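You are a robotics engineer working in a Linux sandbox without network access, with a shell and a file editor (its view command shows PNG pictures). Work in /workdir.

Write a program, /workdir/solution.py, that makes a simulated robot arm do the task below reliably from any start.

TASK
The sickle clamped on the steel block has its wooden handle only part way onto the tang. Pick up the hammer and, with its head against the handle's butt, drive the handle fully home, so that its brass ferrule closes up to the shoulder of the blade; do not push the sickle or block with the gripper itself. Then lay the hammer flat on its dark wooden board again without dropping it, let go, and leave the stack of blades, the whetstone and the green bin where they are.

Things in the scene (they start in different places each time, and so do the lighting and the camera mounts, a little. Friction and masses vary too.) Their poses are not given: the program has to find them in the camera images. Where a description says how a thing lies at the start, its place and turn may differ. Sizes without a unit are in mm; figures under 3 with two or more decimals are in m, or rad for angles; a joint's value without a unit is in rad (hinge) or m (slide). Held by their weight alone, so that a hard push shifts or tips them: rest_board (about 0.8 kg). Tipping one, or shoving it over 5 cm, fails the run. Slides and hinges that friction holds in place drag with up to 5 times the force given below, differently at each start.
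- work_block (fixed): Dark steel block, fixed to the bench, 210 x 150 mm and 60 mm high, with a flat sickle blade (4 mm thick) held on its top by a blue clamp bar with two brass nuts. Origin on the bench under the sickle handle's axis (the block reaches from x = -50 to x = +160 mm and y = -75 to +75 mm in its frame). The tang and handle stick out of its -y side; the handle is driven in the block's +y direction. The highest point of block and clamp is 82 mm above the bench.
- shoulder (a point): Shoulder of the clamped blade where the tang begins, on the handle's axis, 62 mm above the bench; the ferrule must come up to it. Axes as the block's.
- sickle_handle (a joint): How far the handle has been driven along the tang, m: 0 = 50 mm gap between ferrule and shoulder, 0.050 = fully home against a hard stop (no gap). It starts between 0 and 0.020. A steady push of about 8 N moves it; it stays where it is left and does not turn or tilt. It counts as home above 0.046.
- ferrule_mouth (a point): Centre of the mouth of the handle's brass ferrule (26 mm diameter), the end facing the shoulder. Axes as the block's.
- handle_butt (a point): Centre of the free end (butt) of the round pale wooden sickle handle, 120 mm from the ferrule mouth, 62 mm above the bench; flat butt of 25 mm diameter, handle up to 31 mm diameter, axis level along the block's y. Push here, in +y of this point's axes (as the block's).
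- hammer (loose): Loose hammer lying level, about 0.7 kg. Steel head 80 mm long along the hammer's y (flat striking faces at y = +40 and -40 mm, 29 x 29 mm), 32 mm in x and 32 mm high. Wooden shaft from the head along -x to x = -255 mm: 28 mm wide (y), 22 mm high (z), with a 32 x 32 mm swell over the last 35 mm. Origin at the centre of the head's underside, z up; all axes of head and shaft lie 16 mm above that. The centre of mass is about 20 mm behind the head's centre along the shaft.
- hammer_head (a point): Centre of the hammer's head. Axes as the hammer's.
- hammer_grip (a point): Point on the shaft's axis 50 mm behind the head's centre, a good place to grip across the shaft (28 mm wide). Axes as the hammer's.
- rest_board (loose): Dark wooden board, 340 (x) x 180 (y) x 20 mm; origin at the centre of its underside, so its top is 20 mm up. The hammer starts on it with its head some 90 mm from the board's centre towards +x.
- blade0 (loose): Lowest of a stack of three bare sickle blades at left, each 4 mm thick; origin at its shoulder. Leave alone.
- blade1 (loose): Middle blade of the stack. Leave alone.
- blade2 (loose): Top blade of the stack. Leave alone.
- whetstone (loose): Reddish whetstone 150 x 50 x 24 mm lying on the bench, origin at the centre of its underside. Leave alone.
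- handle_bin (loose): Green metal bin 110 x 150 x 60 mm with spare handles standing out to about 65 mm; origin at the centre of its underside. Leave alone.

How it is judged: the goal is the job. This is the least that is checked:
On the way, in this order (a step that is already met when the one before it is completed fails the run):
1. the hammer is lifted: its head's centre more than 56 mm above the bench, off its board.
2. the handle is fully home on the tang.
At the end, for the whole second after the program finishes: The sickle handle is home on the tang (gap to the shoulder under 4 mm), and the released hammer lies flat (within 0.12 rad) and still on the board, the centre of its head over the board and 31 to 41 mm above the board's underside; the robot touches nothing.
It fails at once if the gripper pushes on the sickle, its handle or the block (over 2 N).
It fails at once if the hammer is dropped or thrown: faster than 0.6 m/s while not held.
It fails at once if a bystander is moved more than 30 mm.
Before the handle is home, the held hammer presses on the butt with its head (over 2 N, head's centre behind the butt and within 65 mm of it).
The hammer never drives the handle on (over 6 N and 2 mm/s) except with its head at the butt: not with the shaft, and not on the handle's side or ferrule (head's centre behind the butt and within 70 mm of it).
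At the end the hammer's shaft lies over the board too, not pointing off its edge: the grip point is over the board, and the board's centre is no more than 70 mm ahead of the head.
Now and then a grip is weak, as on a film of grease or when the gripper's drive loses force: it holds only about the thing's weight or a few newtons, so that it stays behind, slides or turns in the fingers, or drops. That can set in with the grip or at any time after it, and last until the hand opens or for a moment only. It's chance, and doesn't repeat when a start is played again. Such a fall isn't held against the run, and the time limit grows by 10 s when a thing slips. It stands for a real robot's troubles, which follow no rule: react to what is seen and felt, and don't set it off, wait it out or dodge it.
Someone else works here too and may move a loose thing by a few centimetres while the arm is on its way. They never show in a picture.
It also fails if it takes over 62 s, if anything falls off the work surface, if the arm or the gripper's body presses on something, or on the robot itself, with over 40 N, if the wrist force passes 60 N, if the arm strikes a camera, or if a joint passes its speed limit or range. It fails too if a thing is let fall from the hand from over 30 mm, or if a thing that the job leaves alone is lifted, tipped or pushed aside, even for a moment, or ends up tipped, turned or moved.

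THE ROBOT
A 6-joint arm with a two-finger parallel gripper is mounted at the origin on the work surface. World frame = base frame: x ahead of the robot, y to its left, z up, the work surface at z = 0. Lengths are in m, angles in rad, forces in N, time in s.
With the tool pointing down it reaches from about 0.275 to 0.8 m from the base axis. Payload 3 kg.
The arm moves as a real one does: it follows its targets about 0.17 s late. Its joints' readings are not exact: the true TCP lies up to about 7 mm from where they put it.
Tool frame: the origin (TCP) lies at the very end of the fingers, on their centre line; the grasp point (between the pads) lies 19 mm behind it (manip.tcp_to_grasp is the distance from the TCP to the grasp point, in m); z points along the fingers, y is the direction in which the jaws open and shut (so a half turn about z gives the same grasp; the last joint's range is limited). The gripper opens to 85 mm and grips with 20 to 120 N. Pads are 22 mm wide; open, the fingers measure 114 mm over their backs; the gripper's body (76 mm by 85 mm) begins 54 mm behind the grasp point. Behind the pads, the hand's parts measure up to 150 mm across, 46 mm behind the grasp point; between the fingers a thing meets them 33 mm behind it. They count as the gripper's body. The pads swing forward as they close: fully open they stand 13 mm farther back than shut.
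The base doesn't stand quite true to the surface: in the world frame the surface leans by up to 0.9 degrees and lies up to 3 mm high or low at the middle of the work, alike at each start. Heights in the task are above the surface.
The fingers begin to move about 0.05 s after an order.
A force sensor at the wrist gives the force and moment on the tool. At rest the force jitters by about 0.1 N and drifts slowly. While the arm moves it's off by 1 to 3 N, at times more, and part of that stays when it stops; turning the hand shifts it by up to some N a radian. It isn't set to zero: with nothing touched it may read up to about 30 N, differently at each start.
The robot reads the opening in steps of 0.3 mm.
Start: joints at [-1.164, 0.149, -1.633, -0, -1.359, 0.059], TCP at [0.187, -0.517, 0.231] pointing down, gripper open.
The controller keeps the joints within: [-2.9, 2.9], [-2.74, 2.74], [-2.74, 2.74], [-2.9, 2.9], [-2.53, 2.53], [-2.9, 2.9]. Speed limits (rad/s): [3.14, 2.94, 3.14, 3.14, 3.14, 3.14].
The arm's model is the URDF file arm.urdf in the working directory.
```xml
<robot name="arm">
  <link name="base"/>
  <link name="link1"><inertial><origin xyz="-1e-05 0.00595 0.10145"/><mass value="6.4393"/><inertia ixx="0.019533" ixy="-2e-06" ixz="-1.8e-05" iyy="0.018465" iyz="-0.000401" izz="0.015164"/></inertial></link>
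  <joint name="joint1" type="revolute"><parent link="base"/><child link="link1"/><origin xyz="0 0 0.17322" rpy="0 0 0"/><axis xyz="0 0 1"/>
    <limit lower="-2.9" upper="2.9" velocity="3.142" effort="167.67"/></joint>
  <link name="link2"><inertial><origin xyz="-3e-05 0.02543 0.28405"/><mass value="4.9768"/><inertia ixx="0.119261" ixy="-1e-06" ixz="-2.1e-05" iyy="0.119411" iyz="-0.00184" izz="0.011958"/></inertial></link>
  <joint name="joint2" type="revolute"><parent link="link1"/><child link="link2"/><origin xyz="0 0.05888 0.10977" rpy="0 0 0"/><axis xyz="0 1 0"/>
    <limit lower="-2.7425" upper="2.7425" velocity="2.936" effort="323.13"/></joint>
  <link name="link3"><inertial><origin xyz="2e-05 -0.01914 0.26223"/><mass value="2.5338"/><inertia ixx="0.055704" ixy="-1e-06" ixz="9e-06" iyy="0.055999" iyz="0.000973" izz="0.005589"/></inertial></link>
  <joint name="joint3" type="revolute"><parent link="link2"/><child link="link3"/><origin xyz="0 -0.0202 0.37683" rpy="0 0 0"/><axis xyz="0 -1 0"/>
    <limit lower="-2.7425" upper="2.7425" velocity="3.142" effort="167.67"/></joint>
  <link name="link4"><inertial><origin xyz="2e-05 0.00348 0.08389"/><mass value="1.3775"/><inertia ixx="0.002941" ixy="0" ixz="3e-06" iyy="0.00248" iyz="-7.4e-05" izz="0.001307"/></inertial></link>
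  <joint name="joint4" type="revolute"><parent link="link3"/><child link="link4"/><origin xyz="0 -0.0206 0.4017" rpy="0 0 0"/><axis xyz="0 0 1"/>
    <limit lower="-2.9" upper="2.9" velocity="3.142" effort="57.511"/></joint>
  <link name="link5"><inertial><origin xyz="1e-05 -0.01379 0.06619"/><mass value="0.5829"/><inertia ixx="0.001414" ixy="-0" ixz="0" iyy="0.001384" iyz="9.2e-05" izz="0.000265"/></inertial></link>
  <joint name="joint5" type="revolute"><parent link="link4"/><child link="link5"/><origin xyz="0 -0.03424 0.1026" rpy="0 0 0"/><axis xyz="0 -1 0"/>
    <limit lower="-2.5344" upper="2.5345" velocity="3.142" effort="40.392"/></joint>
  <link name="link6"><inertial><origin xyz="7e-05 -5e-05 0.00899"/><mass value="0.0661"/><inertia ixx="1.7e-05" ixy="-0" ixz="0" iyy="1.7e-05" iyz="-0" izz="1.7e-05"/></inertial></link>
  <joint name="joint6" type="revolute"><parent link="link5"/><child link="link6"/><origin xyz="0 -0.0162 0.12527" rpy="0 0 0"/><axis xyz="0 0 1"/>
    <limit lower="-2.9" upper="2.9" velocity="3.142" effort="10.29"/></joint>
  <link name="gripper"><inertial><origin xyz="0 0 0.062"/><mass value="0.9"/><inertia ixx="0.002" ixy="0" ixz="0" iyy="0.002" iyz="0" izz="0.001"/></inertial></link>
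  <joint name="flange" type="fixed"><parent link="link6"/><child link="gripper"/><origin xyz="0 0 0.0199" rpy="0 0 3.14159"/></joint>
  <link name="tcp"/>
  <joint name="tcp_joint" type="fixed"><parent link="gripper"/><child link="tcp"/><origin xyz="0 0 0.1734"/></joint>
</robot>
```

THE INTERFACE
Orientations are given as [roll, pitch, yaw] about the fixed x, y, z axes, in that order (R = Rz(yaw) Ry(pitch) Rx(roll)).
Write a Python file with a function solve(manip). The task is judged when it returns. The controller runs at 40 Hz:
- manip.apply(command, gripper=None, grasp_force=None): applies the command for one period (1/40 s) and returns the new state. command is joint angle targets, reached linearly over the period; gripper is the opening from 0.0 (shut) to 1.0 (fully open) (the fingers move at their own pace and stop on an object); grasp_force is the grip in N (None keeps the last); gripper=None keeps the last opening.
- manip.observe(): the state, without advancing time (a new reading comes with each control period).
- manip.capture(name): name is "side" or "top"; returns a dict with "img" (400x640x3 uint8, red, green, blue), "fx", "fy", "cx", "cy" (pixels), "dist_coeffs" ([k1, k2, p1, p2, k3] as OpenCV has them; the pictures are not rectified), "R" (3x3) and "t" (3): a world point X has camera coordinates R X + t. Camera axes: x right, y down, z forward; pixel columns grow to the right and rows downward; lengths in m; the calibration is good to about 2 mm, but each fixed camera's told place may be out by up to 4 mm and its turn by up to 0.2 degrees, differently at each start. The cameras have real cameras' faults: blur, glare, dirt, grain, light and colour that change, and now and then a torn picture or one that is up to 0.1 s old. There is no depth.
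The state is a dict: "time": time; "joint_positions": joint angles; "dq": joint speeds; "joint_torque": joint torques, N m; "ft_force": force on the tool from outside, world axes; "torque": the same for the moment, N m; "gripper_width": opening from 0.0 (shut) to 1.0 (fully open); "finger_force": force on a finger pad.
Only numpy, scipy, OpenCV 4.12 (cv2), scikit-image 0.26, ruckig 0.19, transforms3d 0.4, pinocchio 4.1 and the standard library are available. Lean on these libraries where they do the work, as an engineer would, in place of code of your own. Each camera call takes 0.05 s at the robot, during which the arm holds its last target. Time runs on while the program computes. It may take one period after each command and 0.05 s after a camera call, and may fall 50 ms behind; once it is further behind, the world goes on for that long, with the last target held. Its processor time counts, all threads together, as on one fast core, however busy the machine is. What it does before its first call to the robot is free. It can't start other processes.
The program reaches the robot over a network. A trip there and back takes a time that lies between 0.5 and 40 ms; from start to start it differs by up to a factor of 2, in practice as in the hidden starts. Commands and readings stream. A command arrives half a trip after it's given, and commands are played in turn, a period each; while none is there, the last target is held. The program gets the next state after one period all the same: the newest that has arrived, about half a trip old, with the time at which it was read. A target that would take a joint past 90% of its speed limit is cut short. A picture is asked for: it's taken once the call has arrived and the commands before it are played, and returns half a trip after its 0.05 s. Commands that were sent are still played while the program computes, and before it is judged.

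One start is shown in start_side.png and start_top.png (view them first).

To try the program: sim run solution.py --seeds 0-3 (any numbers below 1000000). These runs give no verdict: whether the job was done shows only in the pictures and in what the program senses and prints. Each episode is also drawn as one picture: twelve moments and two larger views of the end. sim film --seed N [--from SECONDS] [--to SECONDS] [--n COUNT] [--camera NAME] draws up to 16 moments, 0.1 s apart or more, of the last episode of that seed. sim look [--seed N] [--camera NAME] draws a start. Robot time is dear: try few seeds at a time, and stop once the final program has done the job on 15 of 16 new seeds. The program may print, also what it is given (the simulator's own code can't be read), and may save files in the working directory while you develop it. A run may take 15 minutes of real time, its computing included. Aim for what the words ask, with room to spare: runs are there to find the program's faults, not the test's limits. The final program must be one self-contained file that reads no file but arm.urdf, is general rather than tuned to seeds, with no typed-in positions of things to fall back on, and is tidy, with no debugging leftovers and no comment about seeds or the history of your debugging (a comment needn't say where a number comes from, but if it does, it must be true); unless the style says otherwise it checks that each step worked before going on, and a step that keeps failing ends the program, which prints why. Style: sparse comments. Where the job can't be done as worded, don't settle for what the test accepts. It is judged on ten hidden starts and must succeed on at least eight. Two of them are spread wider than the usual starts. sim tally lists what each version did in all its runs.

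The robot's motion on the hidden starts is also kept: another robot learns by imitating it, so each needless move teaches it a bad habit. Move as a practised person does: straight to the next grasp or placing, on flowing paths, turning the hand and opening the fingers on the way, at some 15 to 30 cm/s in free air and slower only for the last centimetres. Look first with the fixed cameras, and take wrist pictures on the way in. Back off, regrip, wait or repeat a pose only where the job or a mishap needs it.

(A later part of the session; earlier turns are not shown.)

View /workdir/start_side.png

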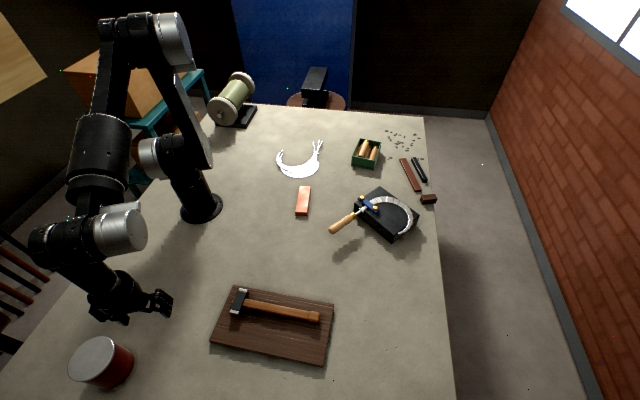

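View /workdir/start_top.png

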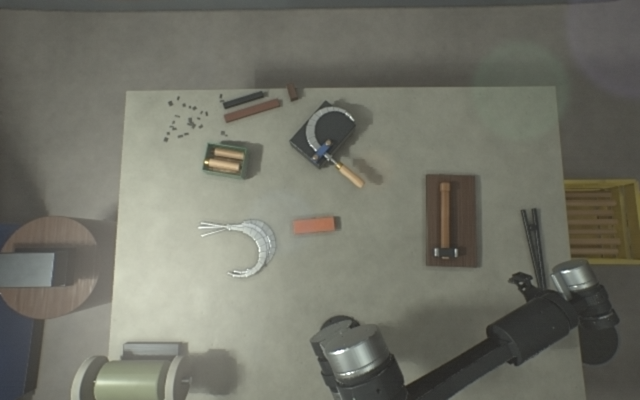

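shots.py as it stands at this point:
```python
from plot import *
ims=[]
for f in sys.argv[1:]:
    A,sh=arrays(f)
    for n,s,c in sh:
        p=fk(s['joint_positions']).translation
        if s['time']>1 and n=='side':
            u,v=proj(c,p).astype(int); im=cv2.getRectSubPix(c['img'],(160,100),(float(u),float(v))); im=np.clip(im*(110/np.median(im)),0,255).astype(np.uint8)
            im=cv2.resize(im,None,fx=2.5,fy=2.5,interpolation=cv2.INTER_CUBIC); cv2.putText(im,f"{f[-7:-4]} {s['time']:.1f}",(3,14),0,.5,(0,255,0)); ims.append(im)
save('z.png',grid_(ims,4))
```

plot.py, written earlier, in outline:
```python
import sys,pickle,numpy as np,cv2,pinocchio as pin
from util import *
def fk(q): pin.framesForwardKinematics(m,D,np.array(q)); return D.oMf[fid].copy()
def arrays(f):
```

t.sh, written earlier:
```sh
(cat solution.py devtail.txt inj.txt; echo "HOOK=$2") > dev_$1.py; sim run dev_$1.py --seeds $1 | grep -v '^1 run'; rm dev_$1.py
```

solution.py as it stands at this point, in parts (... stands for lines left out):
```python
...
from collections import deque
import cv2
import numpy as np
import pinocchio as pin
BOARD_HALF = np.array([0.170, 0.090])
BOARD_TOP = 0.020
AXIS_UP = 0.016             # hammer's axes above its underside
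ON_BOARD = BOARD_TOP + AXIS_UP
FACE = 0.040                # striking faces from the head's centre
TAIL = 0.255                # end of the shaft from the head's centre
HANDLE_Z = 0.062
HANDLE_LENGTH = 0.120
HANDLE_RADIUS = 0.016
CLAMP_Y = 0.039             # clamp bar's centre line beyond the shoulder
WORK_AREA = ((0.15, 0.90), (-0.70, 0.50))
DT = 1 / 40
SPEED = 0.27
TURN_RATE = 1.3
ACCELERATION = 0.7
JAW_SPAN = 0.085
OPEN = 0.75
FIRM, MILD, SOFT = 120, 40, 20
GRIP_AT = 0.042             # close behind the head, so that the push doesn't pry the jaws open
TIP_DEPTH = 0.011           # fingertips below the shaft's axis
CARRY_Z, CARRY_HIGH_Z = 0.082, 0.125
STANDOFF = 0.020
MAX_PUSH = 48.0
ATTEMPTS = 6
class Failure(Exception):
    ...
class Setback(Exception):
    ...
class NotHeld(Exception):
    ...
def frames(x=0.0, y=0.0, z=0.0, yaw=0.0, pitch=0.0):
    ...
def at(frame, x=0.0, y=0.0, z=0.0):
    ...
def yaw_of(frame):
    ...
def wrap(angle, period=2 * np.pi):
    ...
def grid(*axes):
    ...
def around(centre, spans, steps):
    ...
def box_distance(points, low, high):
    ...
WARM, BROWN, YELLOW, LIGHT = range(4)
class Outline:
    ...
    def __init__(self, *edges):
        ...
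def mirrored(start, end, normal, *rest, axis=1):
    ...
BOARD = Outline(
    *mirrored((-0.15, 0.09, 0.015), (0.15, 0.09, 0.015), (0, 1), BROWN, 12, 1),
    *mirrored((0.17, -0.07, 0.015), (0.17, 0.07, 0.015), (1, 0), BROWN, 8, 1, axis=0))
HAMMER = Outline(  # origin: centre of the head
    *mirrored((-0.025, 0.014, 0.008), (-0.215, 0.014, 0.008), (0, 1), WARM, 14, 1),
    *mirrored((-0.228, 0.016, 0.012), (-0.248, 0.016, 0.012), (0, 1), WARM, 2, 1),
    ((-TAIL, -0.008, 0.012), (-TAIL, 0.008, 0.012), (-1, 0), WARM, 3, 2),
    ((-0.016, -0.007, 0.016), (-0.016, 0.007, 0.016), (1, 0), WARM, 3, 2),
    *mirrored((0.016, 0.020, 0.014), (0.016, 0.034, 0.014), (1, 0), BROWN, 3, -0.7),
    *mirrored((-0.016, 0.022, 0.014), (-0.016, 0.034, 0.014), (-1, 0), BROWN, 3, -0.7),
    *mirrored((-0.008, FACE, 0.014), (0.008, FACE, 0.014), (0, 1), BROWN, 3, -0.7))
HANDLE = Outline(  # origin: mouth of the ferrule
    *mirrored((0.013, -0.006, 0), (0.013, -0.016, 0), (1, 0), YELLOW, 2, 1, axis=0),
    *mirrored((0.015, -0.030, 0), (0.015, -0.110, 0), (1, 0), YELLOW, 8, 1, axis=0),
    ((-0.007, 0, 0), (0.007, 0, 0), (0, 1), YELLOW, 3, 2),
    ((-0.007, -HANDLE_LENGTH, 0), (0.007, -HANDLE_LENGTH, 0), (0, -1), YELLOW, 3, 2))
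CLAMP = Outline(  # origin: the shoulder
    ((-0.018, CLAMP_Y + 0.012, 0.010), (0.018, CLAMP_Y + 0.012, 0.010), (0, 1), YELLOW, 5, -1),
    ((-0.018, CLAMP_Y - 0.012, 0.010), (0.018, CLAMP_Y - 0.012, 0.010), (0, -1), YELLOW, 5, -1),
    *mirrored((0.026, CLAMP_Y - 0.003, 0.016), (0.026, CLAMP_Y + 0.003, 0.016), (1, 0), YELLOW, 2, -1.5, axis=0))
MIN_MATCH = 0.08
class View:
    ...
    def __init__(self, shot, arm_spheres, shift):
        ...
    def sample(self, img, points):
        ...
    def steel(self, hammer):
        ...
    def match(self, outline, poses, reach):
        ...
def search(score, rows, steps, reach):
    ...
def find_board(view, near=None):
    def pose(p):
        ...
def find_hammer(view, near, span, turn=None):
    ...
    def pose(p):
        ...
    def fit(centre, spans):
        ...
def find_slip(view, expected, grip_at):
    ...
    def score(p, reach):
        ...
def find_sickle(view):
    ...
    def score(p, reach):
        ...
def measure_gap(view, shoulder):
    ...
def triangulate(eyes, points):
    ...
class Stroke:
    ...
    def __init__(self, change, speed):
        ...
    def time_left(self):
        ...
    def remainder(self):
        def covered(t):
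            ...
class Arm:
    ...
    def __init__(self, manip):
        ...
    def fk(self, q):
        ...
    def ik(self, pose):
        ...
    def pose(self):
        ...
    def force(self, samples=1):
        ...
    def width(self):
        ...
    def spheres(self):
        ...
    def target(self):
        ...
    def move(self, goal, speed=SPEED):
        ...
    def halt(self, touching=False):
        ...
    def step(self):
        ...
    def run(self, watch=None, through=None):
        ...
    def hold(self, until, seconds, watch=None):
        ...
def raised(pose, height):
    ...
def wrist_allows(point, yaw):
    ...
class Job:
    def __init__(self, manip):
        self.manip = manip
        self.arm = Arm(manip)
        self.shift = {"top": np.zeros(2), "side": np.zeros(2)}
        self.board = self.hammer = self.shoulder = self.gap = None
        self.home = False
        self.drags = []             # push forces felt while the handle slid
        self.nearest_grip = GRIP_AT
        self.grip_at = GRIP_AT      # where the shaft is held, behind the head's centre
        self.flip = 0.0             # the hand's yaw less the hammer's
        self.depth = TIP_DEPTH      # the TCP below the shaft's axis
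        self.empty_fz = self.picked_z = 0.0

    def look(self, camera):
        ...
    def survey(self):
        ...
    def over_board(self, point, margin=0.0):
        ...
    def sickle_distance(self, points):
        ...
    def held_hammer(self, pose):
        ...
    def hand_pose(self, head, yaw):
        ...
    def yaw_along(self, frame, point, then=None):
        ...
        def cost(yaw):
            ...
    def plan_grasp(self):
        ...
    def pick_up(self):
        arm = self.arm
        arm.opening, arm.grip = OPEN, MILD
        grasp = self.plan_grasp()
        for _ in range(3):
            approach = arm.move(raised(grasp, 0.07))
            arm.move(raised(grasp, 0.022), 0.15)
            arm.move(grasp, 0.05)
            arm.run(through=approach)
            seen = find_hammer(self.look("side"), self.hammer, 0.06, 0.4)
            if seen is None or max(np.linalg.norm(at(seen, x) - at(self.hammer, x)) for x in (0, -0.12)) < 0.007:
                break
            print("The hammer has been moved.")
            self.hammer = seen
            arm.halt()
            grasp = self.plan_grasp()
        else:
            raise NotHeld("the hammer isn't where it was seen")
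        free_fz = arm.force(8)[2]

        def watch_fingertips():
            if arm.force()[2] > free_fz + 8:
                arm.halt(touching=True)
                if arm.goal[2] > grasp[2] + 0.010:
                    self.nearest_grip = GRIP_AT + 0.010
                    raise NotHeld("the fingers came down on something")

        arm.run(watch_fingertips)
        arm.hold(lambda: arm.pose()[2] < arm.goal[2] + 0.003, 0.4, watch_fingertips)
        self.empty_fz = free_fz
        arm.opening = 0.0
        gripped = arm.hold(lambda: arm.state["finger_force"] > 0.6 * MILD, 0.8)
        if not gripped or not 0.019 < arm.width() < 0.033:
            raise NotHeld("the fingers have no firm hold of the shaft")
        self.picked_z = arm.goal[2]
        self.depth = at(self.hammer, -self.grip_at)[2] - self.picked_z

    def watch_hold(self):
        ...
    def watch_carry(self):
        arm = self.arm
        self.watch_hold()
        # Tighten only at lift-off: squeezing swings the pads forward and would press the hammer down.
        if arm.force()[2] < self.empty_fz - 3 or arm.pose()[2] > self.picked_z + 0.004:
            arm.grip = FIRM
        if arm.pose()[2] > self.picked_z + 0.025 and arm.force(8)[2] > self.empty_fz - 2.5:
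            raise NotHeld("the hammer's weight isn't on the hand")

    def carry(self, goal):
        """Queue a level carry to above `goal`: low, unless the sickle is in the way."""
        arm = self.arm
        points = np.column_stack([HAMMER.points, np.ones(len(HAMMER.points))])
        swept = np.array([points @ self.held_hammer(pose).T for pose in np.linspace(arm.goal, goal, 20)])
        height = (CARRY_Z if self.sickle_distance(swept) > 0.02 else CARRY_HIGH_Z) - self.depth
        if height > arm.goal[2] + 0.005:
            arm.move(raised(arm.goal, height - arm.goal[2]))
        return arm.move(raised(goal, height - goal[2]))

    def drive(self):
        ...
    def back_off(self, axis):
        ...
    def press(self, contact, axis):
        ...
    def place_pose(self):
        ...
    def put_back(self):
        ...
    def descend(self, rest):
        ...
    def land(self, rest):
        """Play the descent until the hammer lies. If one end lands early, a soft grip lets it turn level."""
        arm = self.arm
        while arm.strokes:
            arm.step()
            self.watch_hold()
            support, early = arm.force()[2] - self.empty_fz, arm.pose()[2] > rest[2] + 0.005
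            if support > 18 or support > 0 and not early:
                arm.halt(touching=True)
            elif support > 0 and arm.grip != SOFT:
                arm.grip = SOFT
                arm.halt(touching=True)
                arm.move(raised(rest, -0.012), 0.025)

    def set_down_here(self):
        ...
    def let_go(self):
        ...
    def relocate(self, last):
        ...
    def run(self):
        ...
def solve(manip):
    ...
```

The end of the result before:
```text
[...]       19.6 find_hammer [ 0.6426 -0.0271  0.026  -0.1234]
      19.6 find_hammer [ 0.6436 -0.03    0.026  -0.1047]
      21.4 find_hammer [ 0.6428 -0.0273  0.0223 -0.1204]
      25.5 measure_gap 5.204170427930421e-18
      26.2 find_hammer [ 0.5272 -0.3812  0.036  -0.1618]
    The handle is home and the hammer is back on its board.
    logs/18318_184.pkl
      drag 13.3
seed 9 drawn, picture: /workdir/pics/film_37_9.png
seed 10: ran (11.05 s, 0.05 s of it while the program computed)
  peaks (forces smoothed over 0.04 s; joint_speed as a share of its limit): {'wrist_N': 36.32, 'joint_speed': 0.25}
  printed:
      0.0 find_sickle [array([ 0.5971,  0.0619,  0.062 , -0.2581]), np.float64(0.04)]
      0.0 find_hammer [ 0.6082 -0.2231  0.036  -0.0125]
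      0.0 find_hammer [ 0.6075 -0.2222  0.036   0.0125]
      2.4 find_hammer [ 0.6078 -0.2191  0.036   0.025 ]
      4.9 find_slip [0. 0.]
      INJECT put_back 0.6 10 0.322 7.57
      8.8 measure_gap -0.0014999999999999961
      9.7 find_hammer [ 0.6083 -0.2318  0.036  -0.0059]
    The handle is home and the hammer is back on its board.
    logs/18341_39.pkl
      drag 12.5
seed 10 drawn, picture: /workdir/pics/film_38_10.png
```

```bash
cd /workdir; python shots.py logs/18318_184.pkl logs/18276_751.pkl; python plot.py logs/18318_184.pkl
```

View /workdir/p.png

View /workdir/z.png

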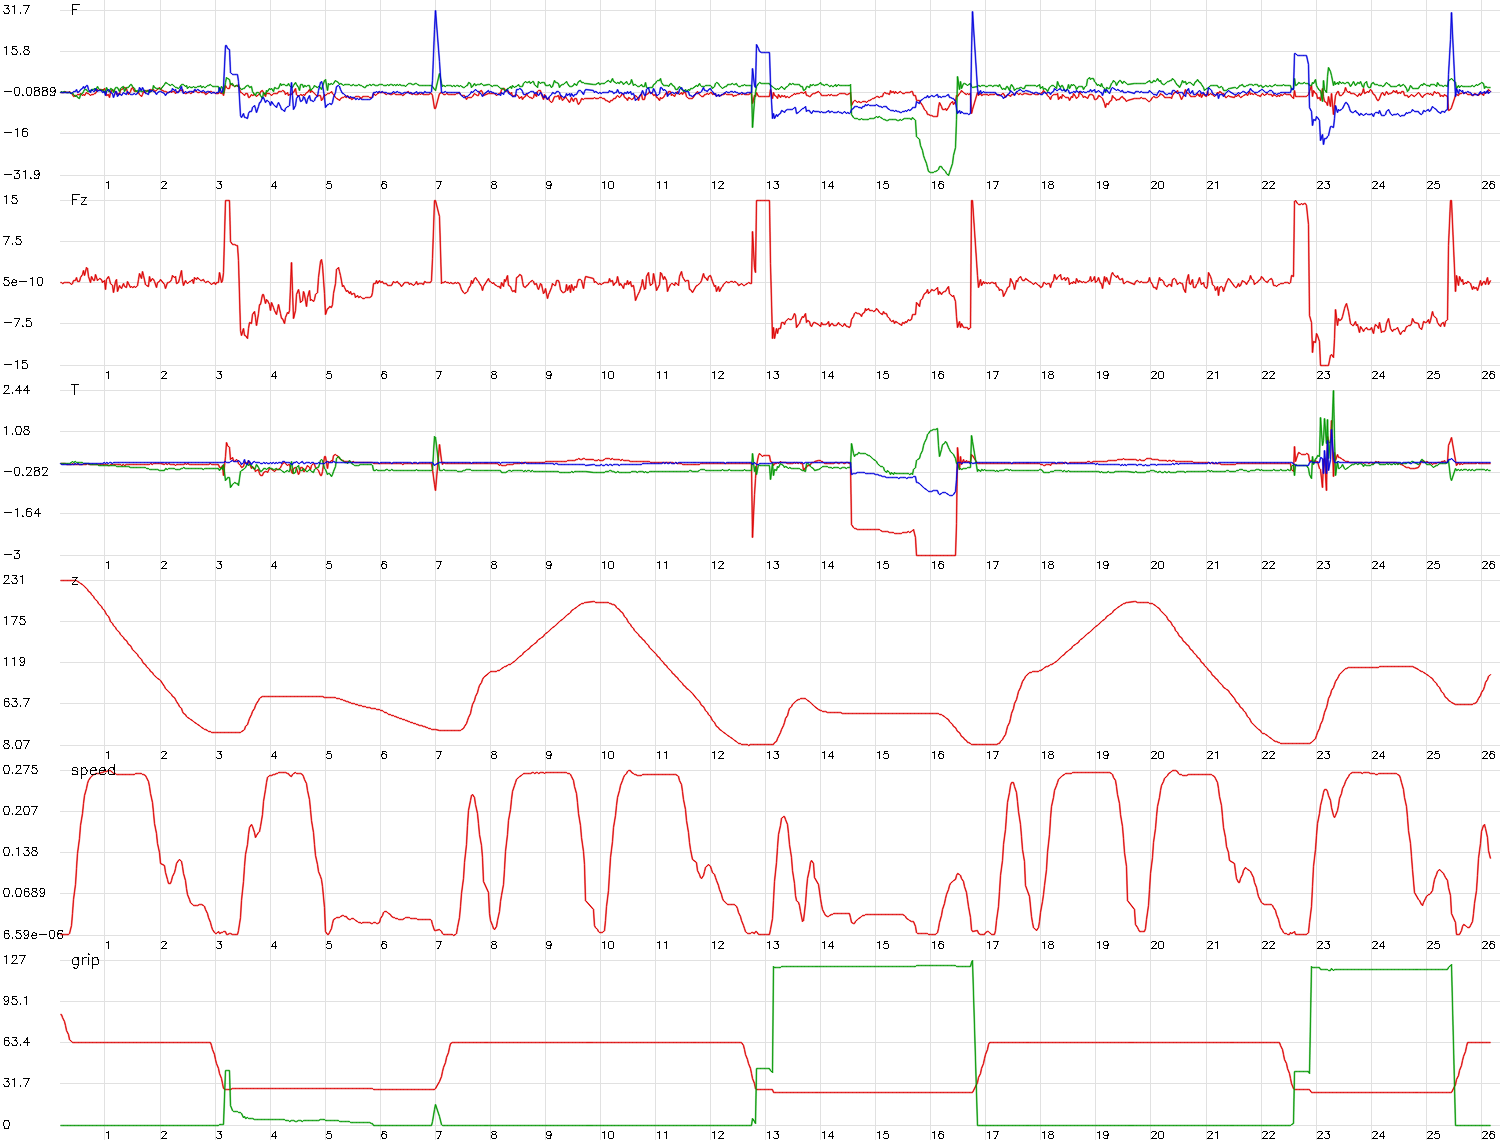

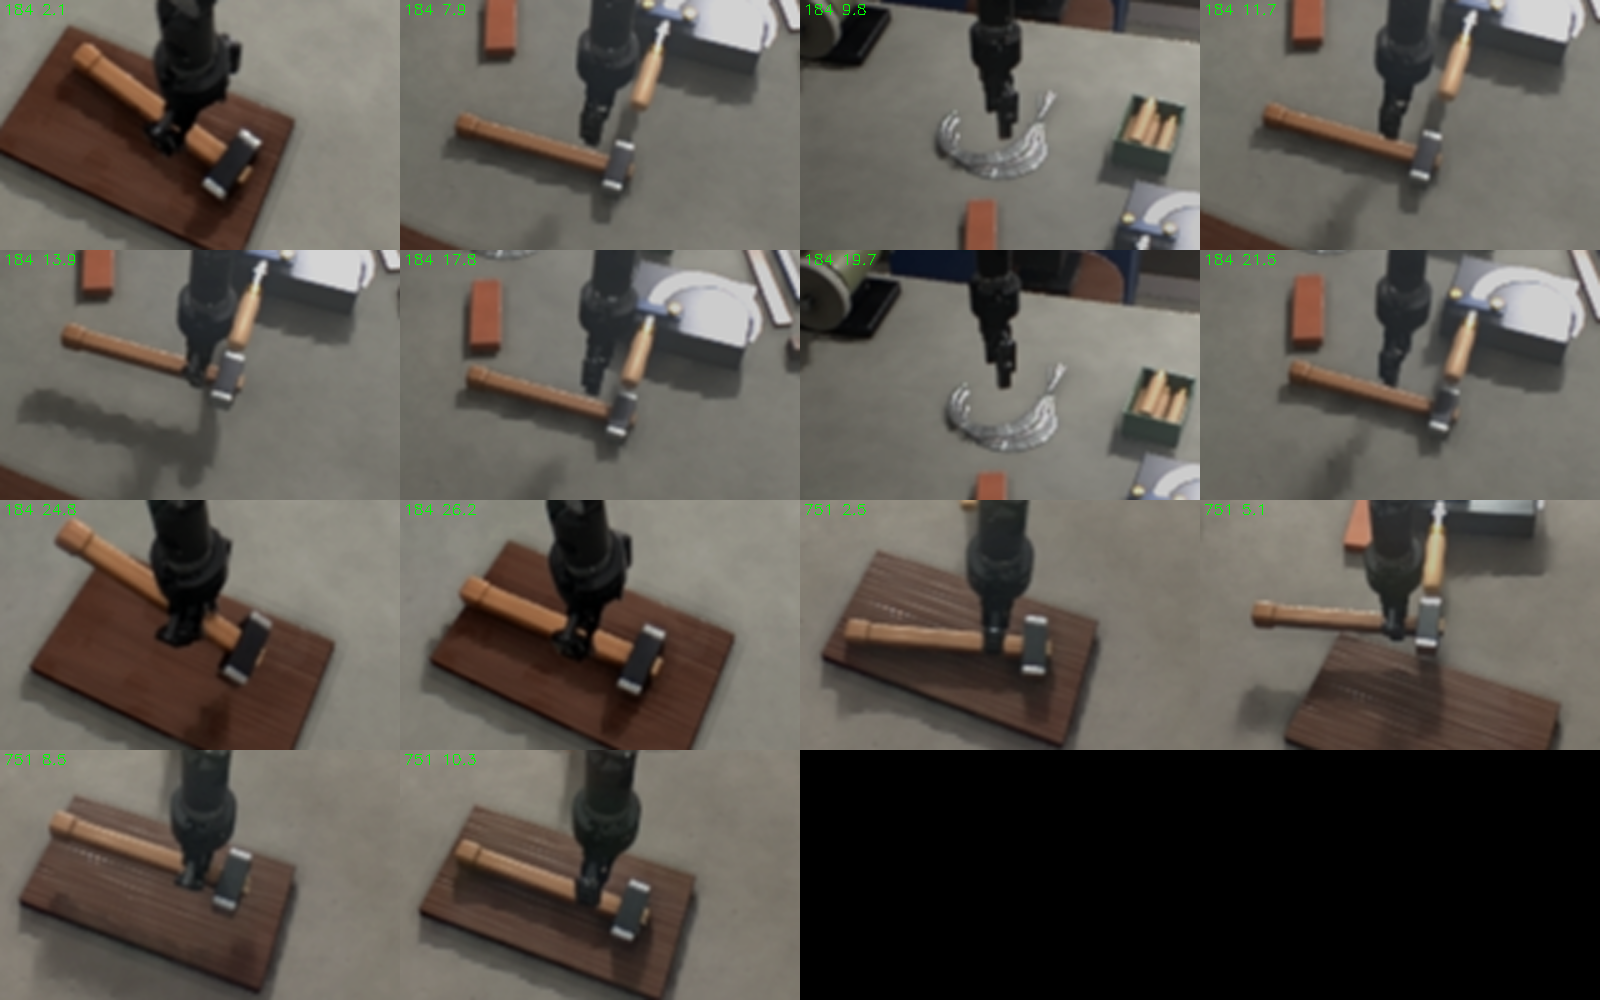

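```bash
cd /workdir; python - <<'E'
s=open('solution.py').read()
def rep(a,b):
    global s
    assert s.count(a)==1,a
    s=s.replace(a,b)
rep('''        if arm.pose()[2] > self.picked_z + 0.025 and arm.force(8)[2] > self.empty_fz - 2.5:
            raise NotHeld("the hammer's weight isn't on the hand")
''','''        pose = arm.pose()
        hanging = pose[2] > self.picked_z + 0.02 and self.clearance([pose]) > 0.015
        self.slack = self.slack + 1 if arm.state["finger_force"] < SOFT / 2 else 0
        self.unloaded = self.unloaded + 1 if hanging and arm.force(4)[2] > self.empty_fz - 3 else 0
        if self.slack > 4:
            raise NotHeld("the fingers have lost their force")
        if self.unloaded > 4:
            raise NotHeld("the hammer's weight isn't on the hand")

    def clearance(self, poses):
        """How near the held hammer comes to the sickle, seen from above, over these hand poses."""
        points = np.column_stack([HAMMER.points, np.ones(len(HAMMER.points))])
        return self.sickle_distance(np.array([points @ self.held_hammer(pose).T for pose in poses]))
''')
rep('''        points = np.column_stack([HAMMER.points, np.ones(len(HAMMER.points))])
        swept = np.array([points @ self.held_hammer(pose).T for pose in np.linspace(arm.goal, goal, 20)])
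        height = (CARRY_Z if self.sickle_distance(swept) > 0.02 else CARRY_HIGH_Z) - self.depth
''','''        if self.clearance([arm.goal]) < 0.015:  # draw it out from under the handle before lifting
            back = -np.append(self.shoulder[:3, 1], 0)
            steps = [raised(arm.goal + way * back, 0.008) for way in np.arange(0.02, 0.2, 0.01)]
            arm.move(next((pose for pose in steps if self.clearance([pose]) > 0.03), steps[-1]), 0.06)
        clear = self.clearance(np.linspace(arm.goal, goal, 20)) > 0.02
        height = (CARRY_Z if clear else CARRY_HIGH_Z) - self.depth
''')
rep('''        self.empty_fz = self.picked_z = 0.0
''','''        self.empty_fz = self.picked_z = 0.0
        self.slack = self.unloaded = 0  # periods in a row without finger force, without weight
''')
rep('''        self.picked_z = arm.goal[2]
''','''        self.picked_z, self.slack, self.unloaded = arm.goal[2], 0, 0
''')
rep('''            if support > 18 or support > 0 and not early:
                arm.halt(touching=True)
            elif support > 0 and arm.grip != SOFT:
                arm.grip = SOFT
                arm.halt(touching=True)
                arm.move(raised(rest, -0.012), 0.025)
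''','''            if support > 0 and early and arm.grip != SOFT:
                arm.grip = SOFT
                arm.halt(touching=True)
                arm.hold(lambda: False, 0.25)
                arm.move(raised(rest, -0.012), 0.025)
            elif support > (20 if early else 0):
                arm.halt(touching=True)
''')
open('solution.py','w').write(s)
E
cat > ts.py <<'E'
from plot import *
import solution as S, glob
np.set_printoptions(precision=3,suppress=True,linewidth=200)
class M:
    def __init__(s,sh): s.sh=sh
    def observe(s): return s.sh[0][1]
    def capture(s,n): return [c for m,_,c in s.sh if m==n][0]
def chk(f,ts,G,flip=0):
    A,sh=arrays(f); j=S.Job(M(sh)); j.survey()
    n,s,c=min([x for x in sh if x[0]=='side'],key=lambda x:abs(x[1]['time']-ts)); j.arm.state=s; j.grip_at=G; j.flip=flip
    v=S.View(c,j.arm.spheres(),j.shift['side']); H=j.held_hammer(j.arm.pose())
    print(f,ts,S.find_slip(v,H,G),'| fake slide/nod',*[S.find_slip(v,H@S.frames(-G,0,0,0,-p)@S.frames(G-d),G) for d,p in ((.016,0),(-.016,0),(0,.2),(0,.45))])
chk('logs/18318_184.pkl',24.8,.072); chk('logs/18318_184.pkl',13.9,.042); chk('logs/18276_751.pkl',5.1,.042); chk('logs/17951_889.pkl',5.6,.042);chk('logs/18085_814.pkl',5.4,.042);chk('logs/18085_814.pkl',15,.072)
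E
python ts.py; sh t.sh 11 "mk('drive',0.7,14,.3275)";  sh t.sh 12 "mk('put_back',0.02,8,.45)"
```

```text
logs/18318_184.pkl 24.8 [-0.007  0.526] | fake slide/nod [0.008 0.522] [-0.024  0.568] [-0.008  0.748] [-0.007  0.913]
logs/18318_184.pkl 13.9 [0. 0.] | fake slide/nod [ 0.013 -0.066] [-0.019 -0.055] [-0.004  0.133] [-0.003  0.391]
logs/18276_751.pkl 5.1 [0. 0.] | fake slide/nod [ 0.018 -0.002] [-0.015 -0.006] [0.001 0.181] [0.001 0.444]
logs/17951_889.pkl 5.6 [0. 0.] | fake slide/nod [0. 0.] [-0.024 -0.014] [-0.008  0.177] [-0.008  0.433]
logs/18085_814.pkl 5.4 [0. 0.] | fake slide/nod [ 0.013 -0.044] [-0.021 -0.04 ] [-0.004  0.155] [-0.004  0.41 ]
logs/18085_814.pkl 15 [0. 0.] | fake slide/nod [0.016 0.073] [-0.016  0.065] [0.001 0.264] [0.001 0.511]
seed 11: stopped at 9.92 s: the force at the wrist passed 60 N (9.92 s, 0.06 s of it while the program computed)
  peaks (forces smoothed over 0.04 s; joint_speed as a share of its limit): {'wrist_N': 66.12, 'joint_speed': 0.23}
  printed:
      0.0 find_sickle [array([0.5314, 0.1433, 0.062 , 0.0831]), np.float64(0.048)]
      0.0 find_hammer [ 0.5507 -0.2556  0.036   0.235 ]
      0.0 find_hammer [ 0.5575 -0.2608  0.036   0.235 ]
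      2.2 find_hammer [ 0.5541 -0.2569  0.036   0.235 ]
      INJECT drive 0.7 14 0.3275 4.07
    Picking up again: the fingers have lost their force.
      4.7 measure_gap 0.04800000000000005
      5.5 find_hammer [ 0.546  -0.1258  0.036   0.2748]
      7.2 find_hammer [ 0.278  -0.1868  0.026  -2.8668]
      7.2 find_hammer [ 0.2808 -0.1927  0.026  -2.873 ]
      9.1 find_hammer [ 0.2768 -0.1836  0.0178 -2.893 ]
    Picking up again: the fingers have no firm hold of the shaft.
    logs/18423_131.pkl
      drag []
seed 11 drawn, picture: /workdir/pics/film_39_11.png
seed 12: ran (16.92 s, 0.06 s of it while the program computed)
  peaks (forces smoothed over 0.04 s; joint_speed as a share of its limit): {'wrist_N': 31.02, 'joint_speed': 0.38}
  printed:
      0.0 find_sickle [array([ 0.5134,  0.0272,  0.062 , -0.0481]), np.float64(0.043)]
      0.0 find_hammer [ 0.5047 -0.3083  0.036  -0.0275]
      0.0 find_hammer [ 0.5085 -0.3157  0.036  -0.015 ]
      1.9 find_hammer [ 0.5058 -0.3117  0.036  -0.0275]
      4.4 find_slip [0. 0.]
      INJECT put_back 0.02 8 0.45 6.47
    Picking up again: the fingers have lost their force.
      7.0 measure_gap -0.0014999999999999961
      8.0 find_hammer [ 0.5045 -0.1578  0.036  -0.2169]
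      9.6 find_hammer [ 0.5028 -0.1458  0.026  -0.2232]
      9.6 find_hammer [ 0.5024 -0.151   0.026  -0.2107]
      11.3 find_hammer [ 0.5003 -0.1478  0.0198 -0.2188]
      14.7 measure_gap 5.204170427930421e-18
      15.6 find_hammer [ 0.4874 -0.2735  0.036   0.1477]
    The handle is home and the hammer is back on its board.
    logs/18451_41.pkl
      drag 8.7
seed 12 drawn, picture: /workdir/pics/film_40_12.png
```

```bash
cd /workdir; python plot.py logs/18423_131.pkl 8.5 10; python - <<'E'
from plot import *
import solution as S
np.set_printoptions(precision=3,suppress=True,linewidth=200)
A,sh=arrays('logs/18423_131.pkl')
ims=[ortho(c,.03,.2,.75,-.4,.15,.0013) for n,s,c in sh if s['time']>7]
save('z.png',grid_(ims,3))
c=[c for n,s,c in sh if s['time']>7 and n=='top'][0]; v=S.View(c,[],[0,0])
for H in (S.frames(.546,-.12,.026,.27),S.frames(.278,-.187,.026,-2.87)):
    h=S.find_hammer(v,H,.024,.1); print(h[:3,3],v.match(S.HAMMER,h[None],.004),v.steel(h))
for i in range(-26,0): print(A['time'][i].round(2),A['c'][i][2].round(4),A['p'][i][2].round(4),A['ft_force'][i]-A['ft_force'][0],A['gripper_width'][i].round(2))
E
```

View /workdir/z.png

```text
[ 0.533 -0.114  0.026] [0.173] -0.4479044
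[ 0.274 -0.185  0.026] [0.16] -0.31957886
9.28 0.0371 0.0599 [2.156 1.175 0.559] 0.75
9.31 0.0342 0.0568 [1.44  1.995 0.482] 0.75
9.33 0.0318 0.0535 [ 2.236  2.391 -0.215] 0.75
9.36 0.0298 0.0502 [ 1.793  1.322 -0.684] 0.75
9.38 0.0281 0.0468 [ 2.427  1.522 -0.951] 0.75
9.41 0.0266 0.0436 [ 2.322  1.701 -0.492] 0.75
9.43 0.0253 0.0405 [ 2.173  1.772 -0.407] 0.75
9.46 0.0241 0.0376 [ 2.752  1.565 -0.207] 0.75
9.48 0.0228 0.035 [ 2.395  1.657 -0.984] 0.75
9.51 0.0216 0.0326 [ 2.946  1.211 -1.018] 0.75
9.53 0.0203 0.0305 [ 2.249  1.471 -0.899] 0.75
9.56 0.0191 0.0287 [ 2.011  0.589 -0.501] 0.75
9.58 0.0178 0.027 [ 1.889  0.695 -0.025] 0.75
9.61 0.0166 0.0254 [1.975 1.302 0.147] 0.75
9.63 0.0153 0.024 [ 1.983  1.661 -0.041] 0.75
9.66 0.0141 0.0227 [ 2.962  0.838 -0.292] 0.75
9.68 0.0128 0.0214 [ 2.626  0.82  -0.225] 0.75
9.71 0.0116 0.0201 [ 2.101  0.951 -0.281] 0.75
9.73 0.0103 0.0188 [2.028 1.462 0.073] 0.75
9.76 0.0091 0.0175 [1.816 1.531 0.176] 0.75
9.78 0.008 0.0162 [1.806 0.848 0.14 ] 0.75
9.81 0.0072 0.0149 [2.322 0.481 0.558] 0.75
9.83 0.0067 0.0136 [2.102 0.53  0.589] 0.75
9.86 0.0065 0.0124 [1.836 1.056 0.855] 0.75
9.88 0.0065 0.0116 [-10.713   4.405  60.437] 0.75
9.91 0.0116 0.0112 [-11.887   9.975 100.837] 0.75
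```

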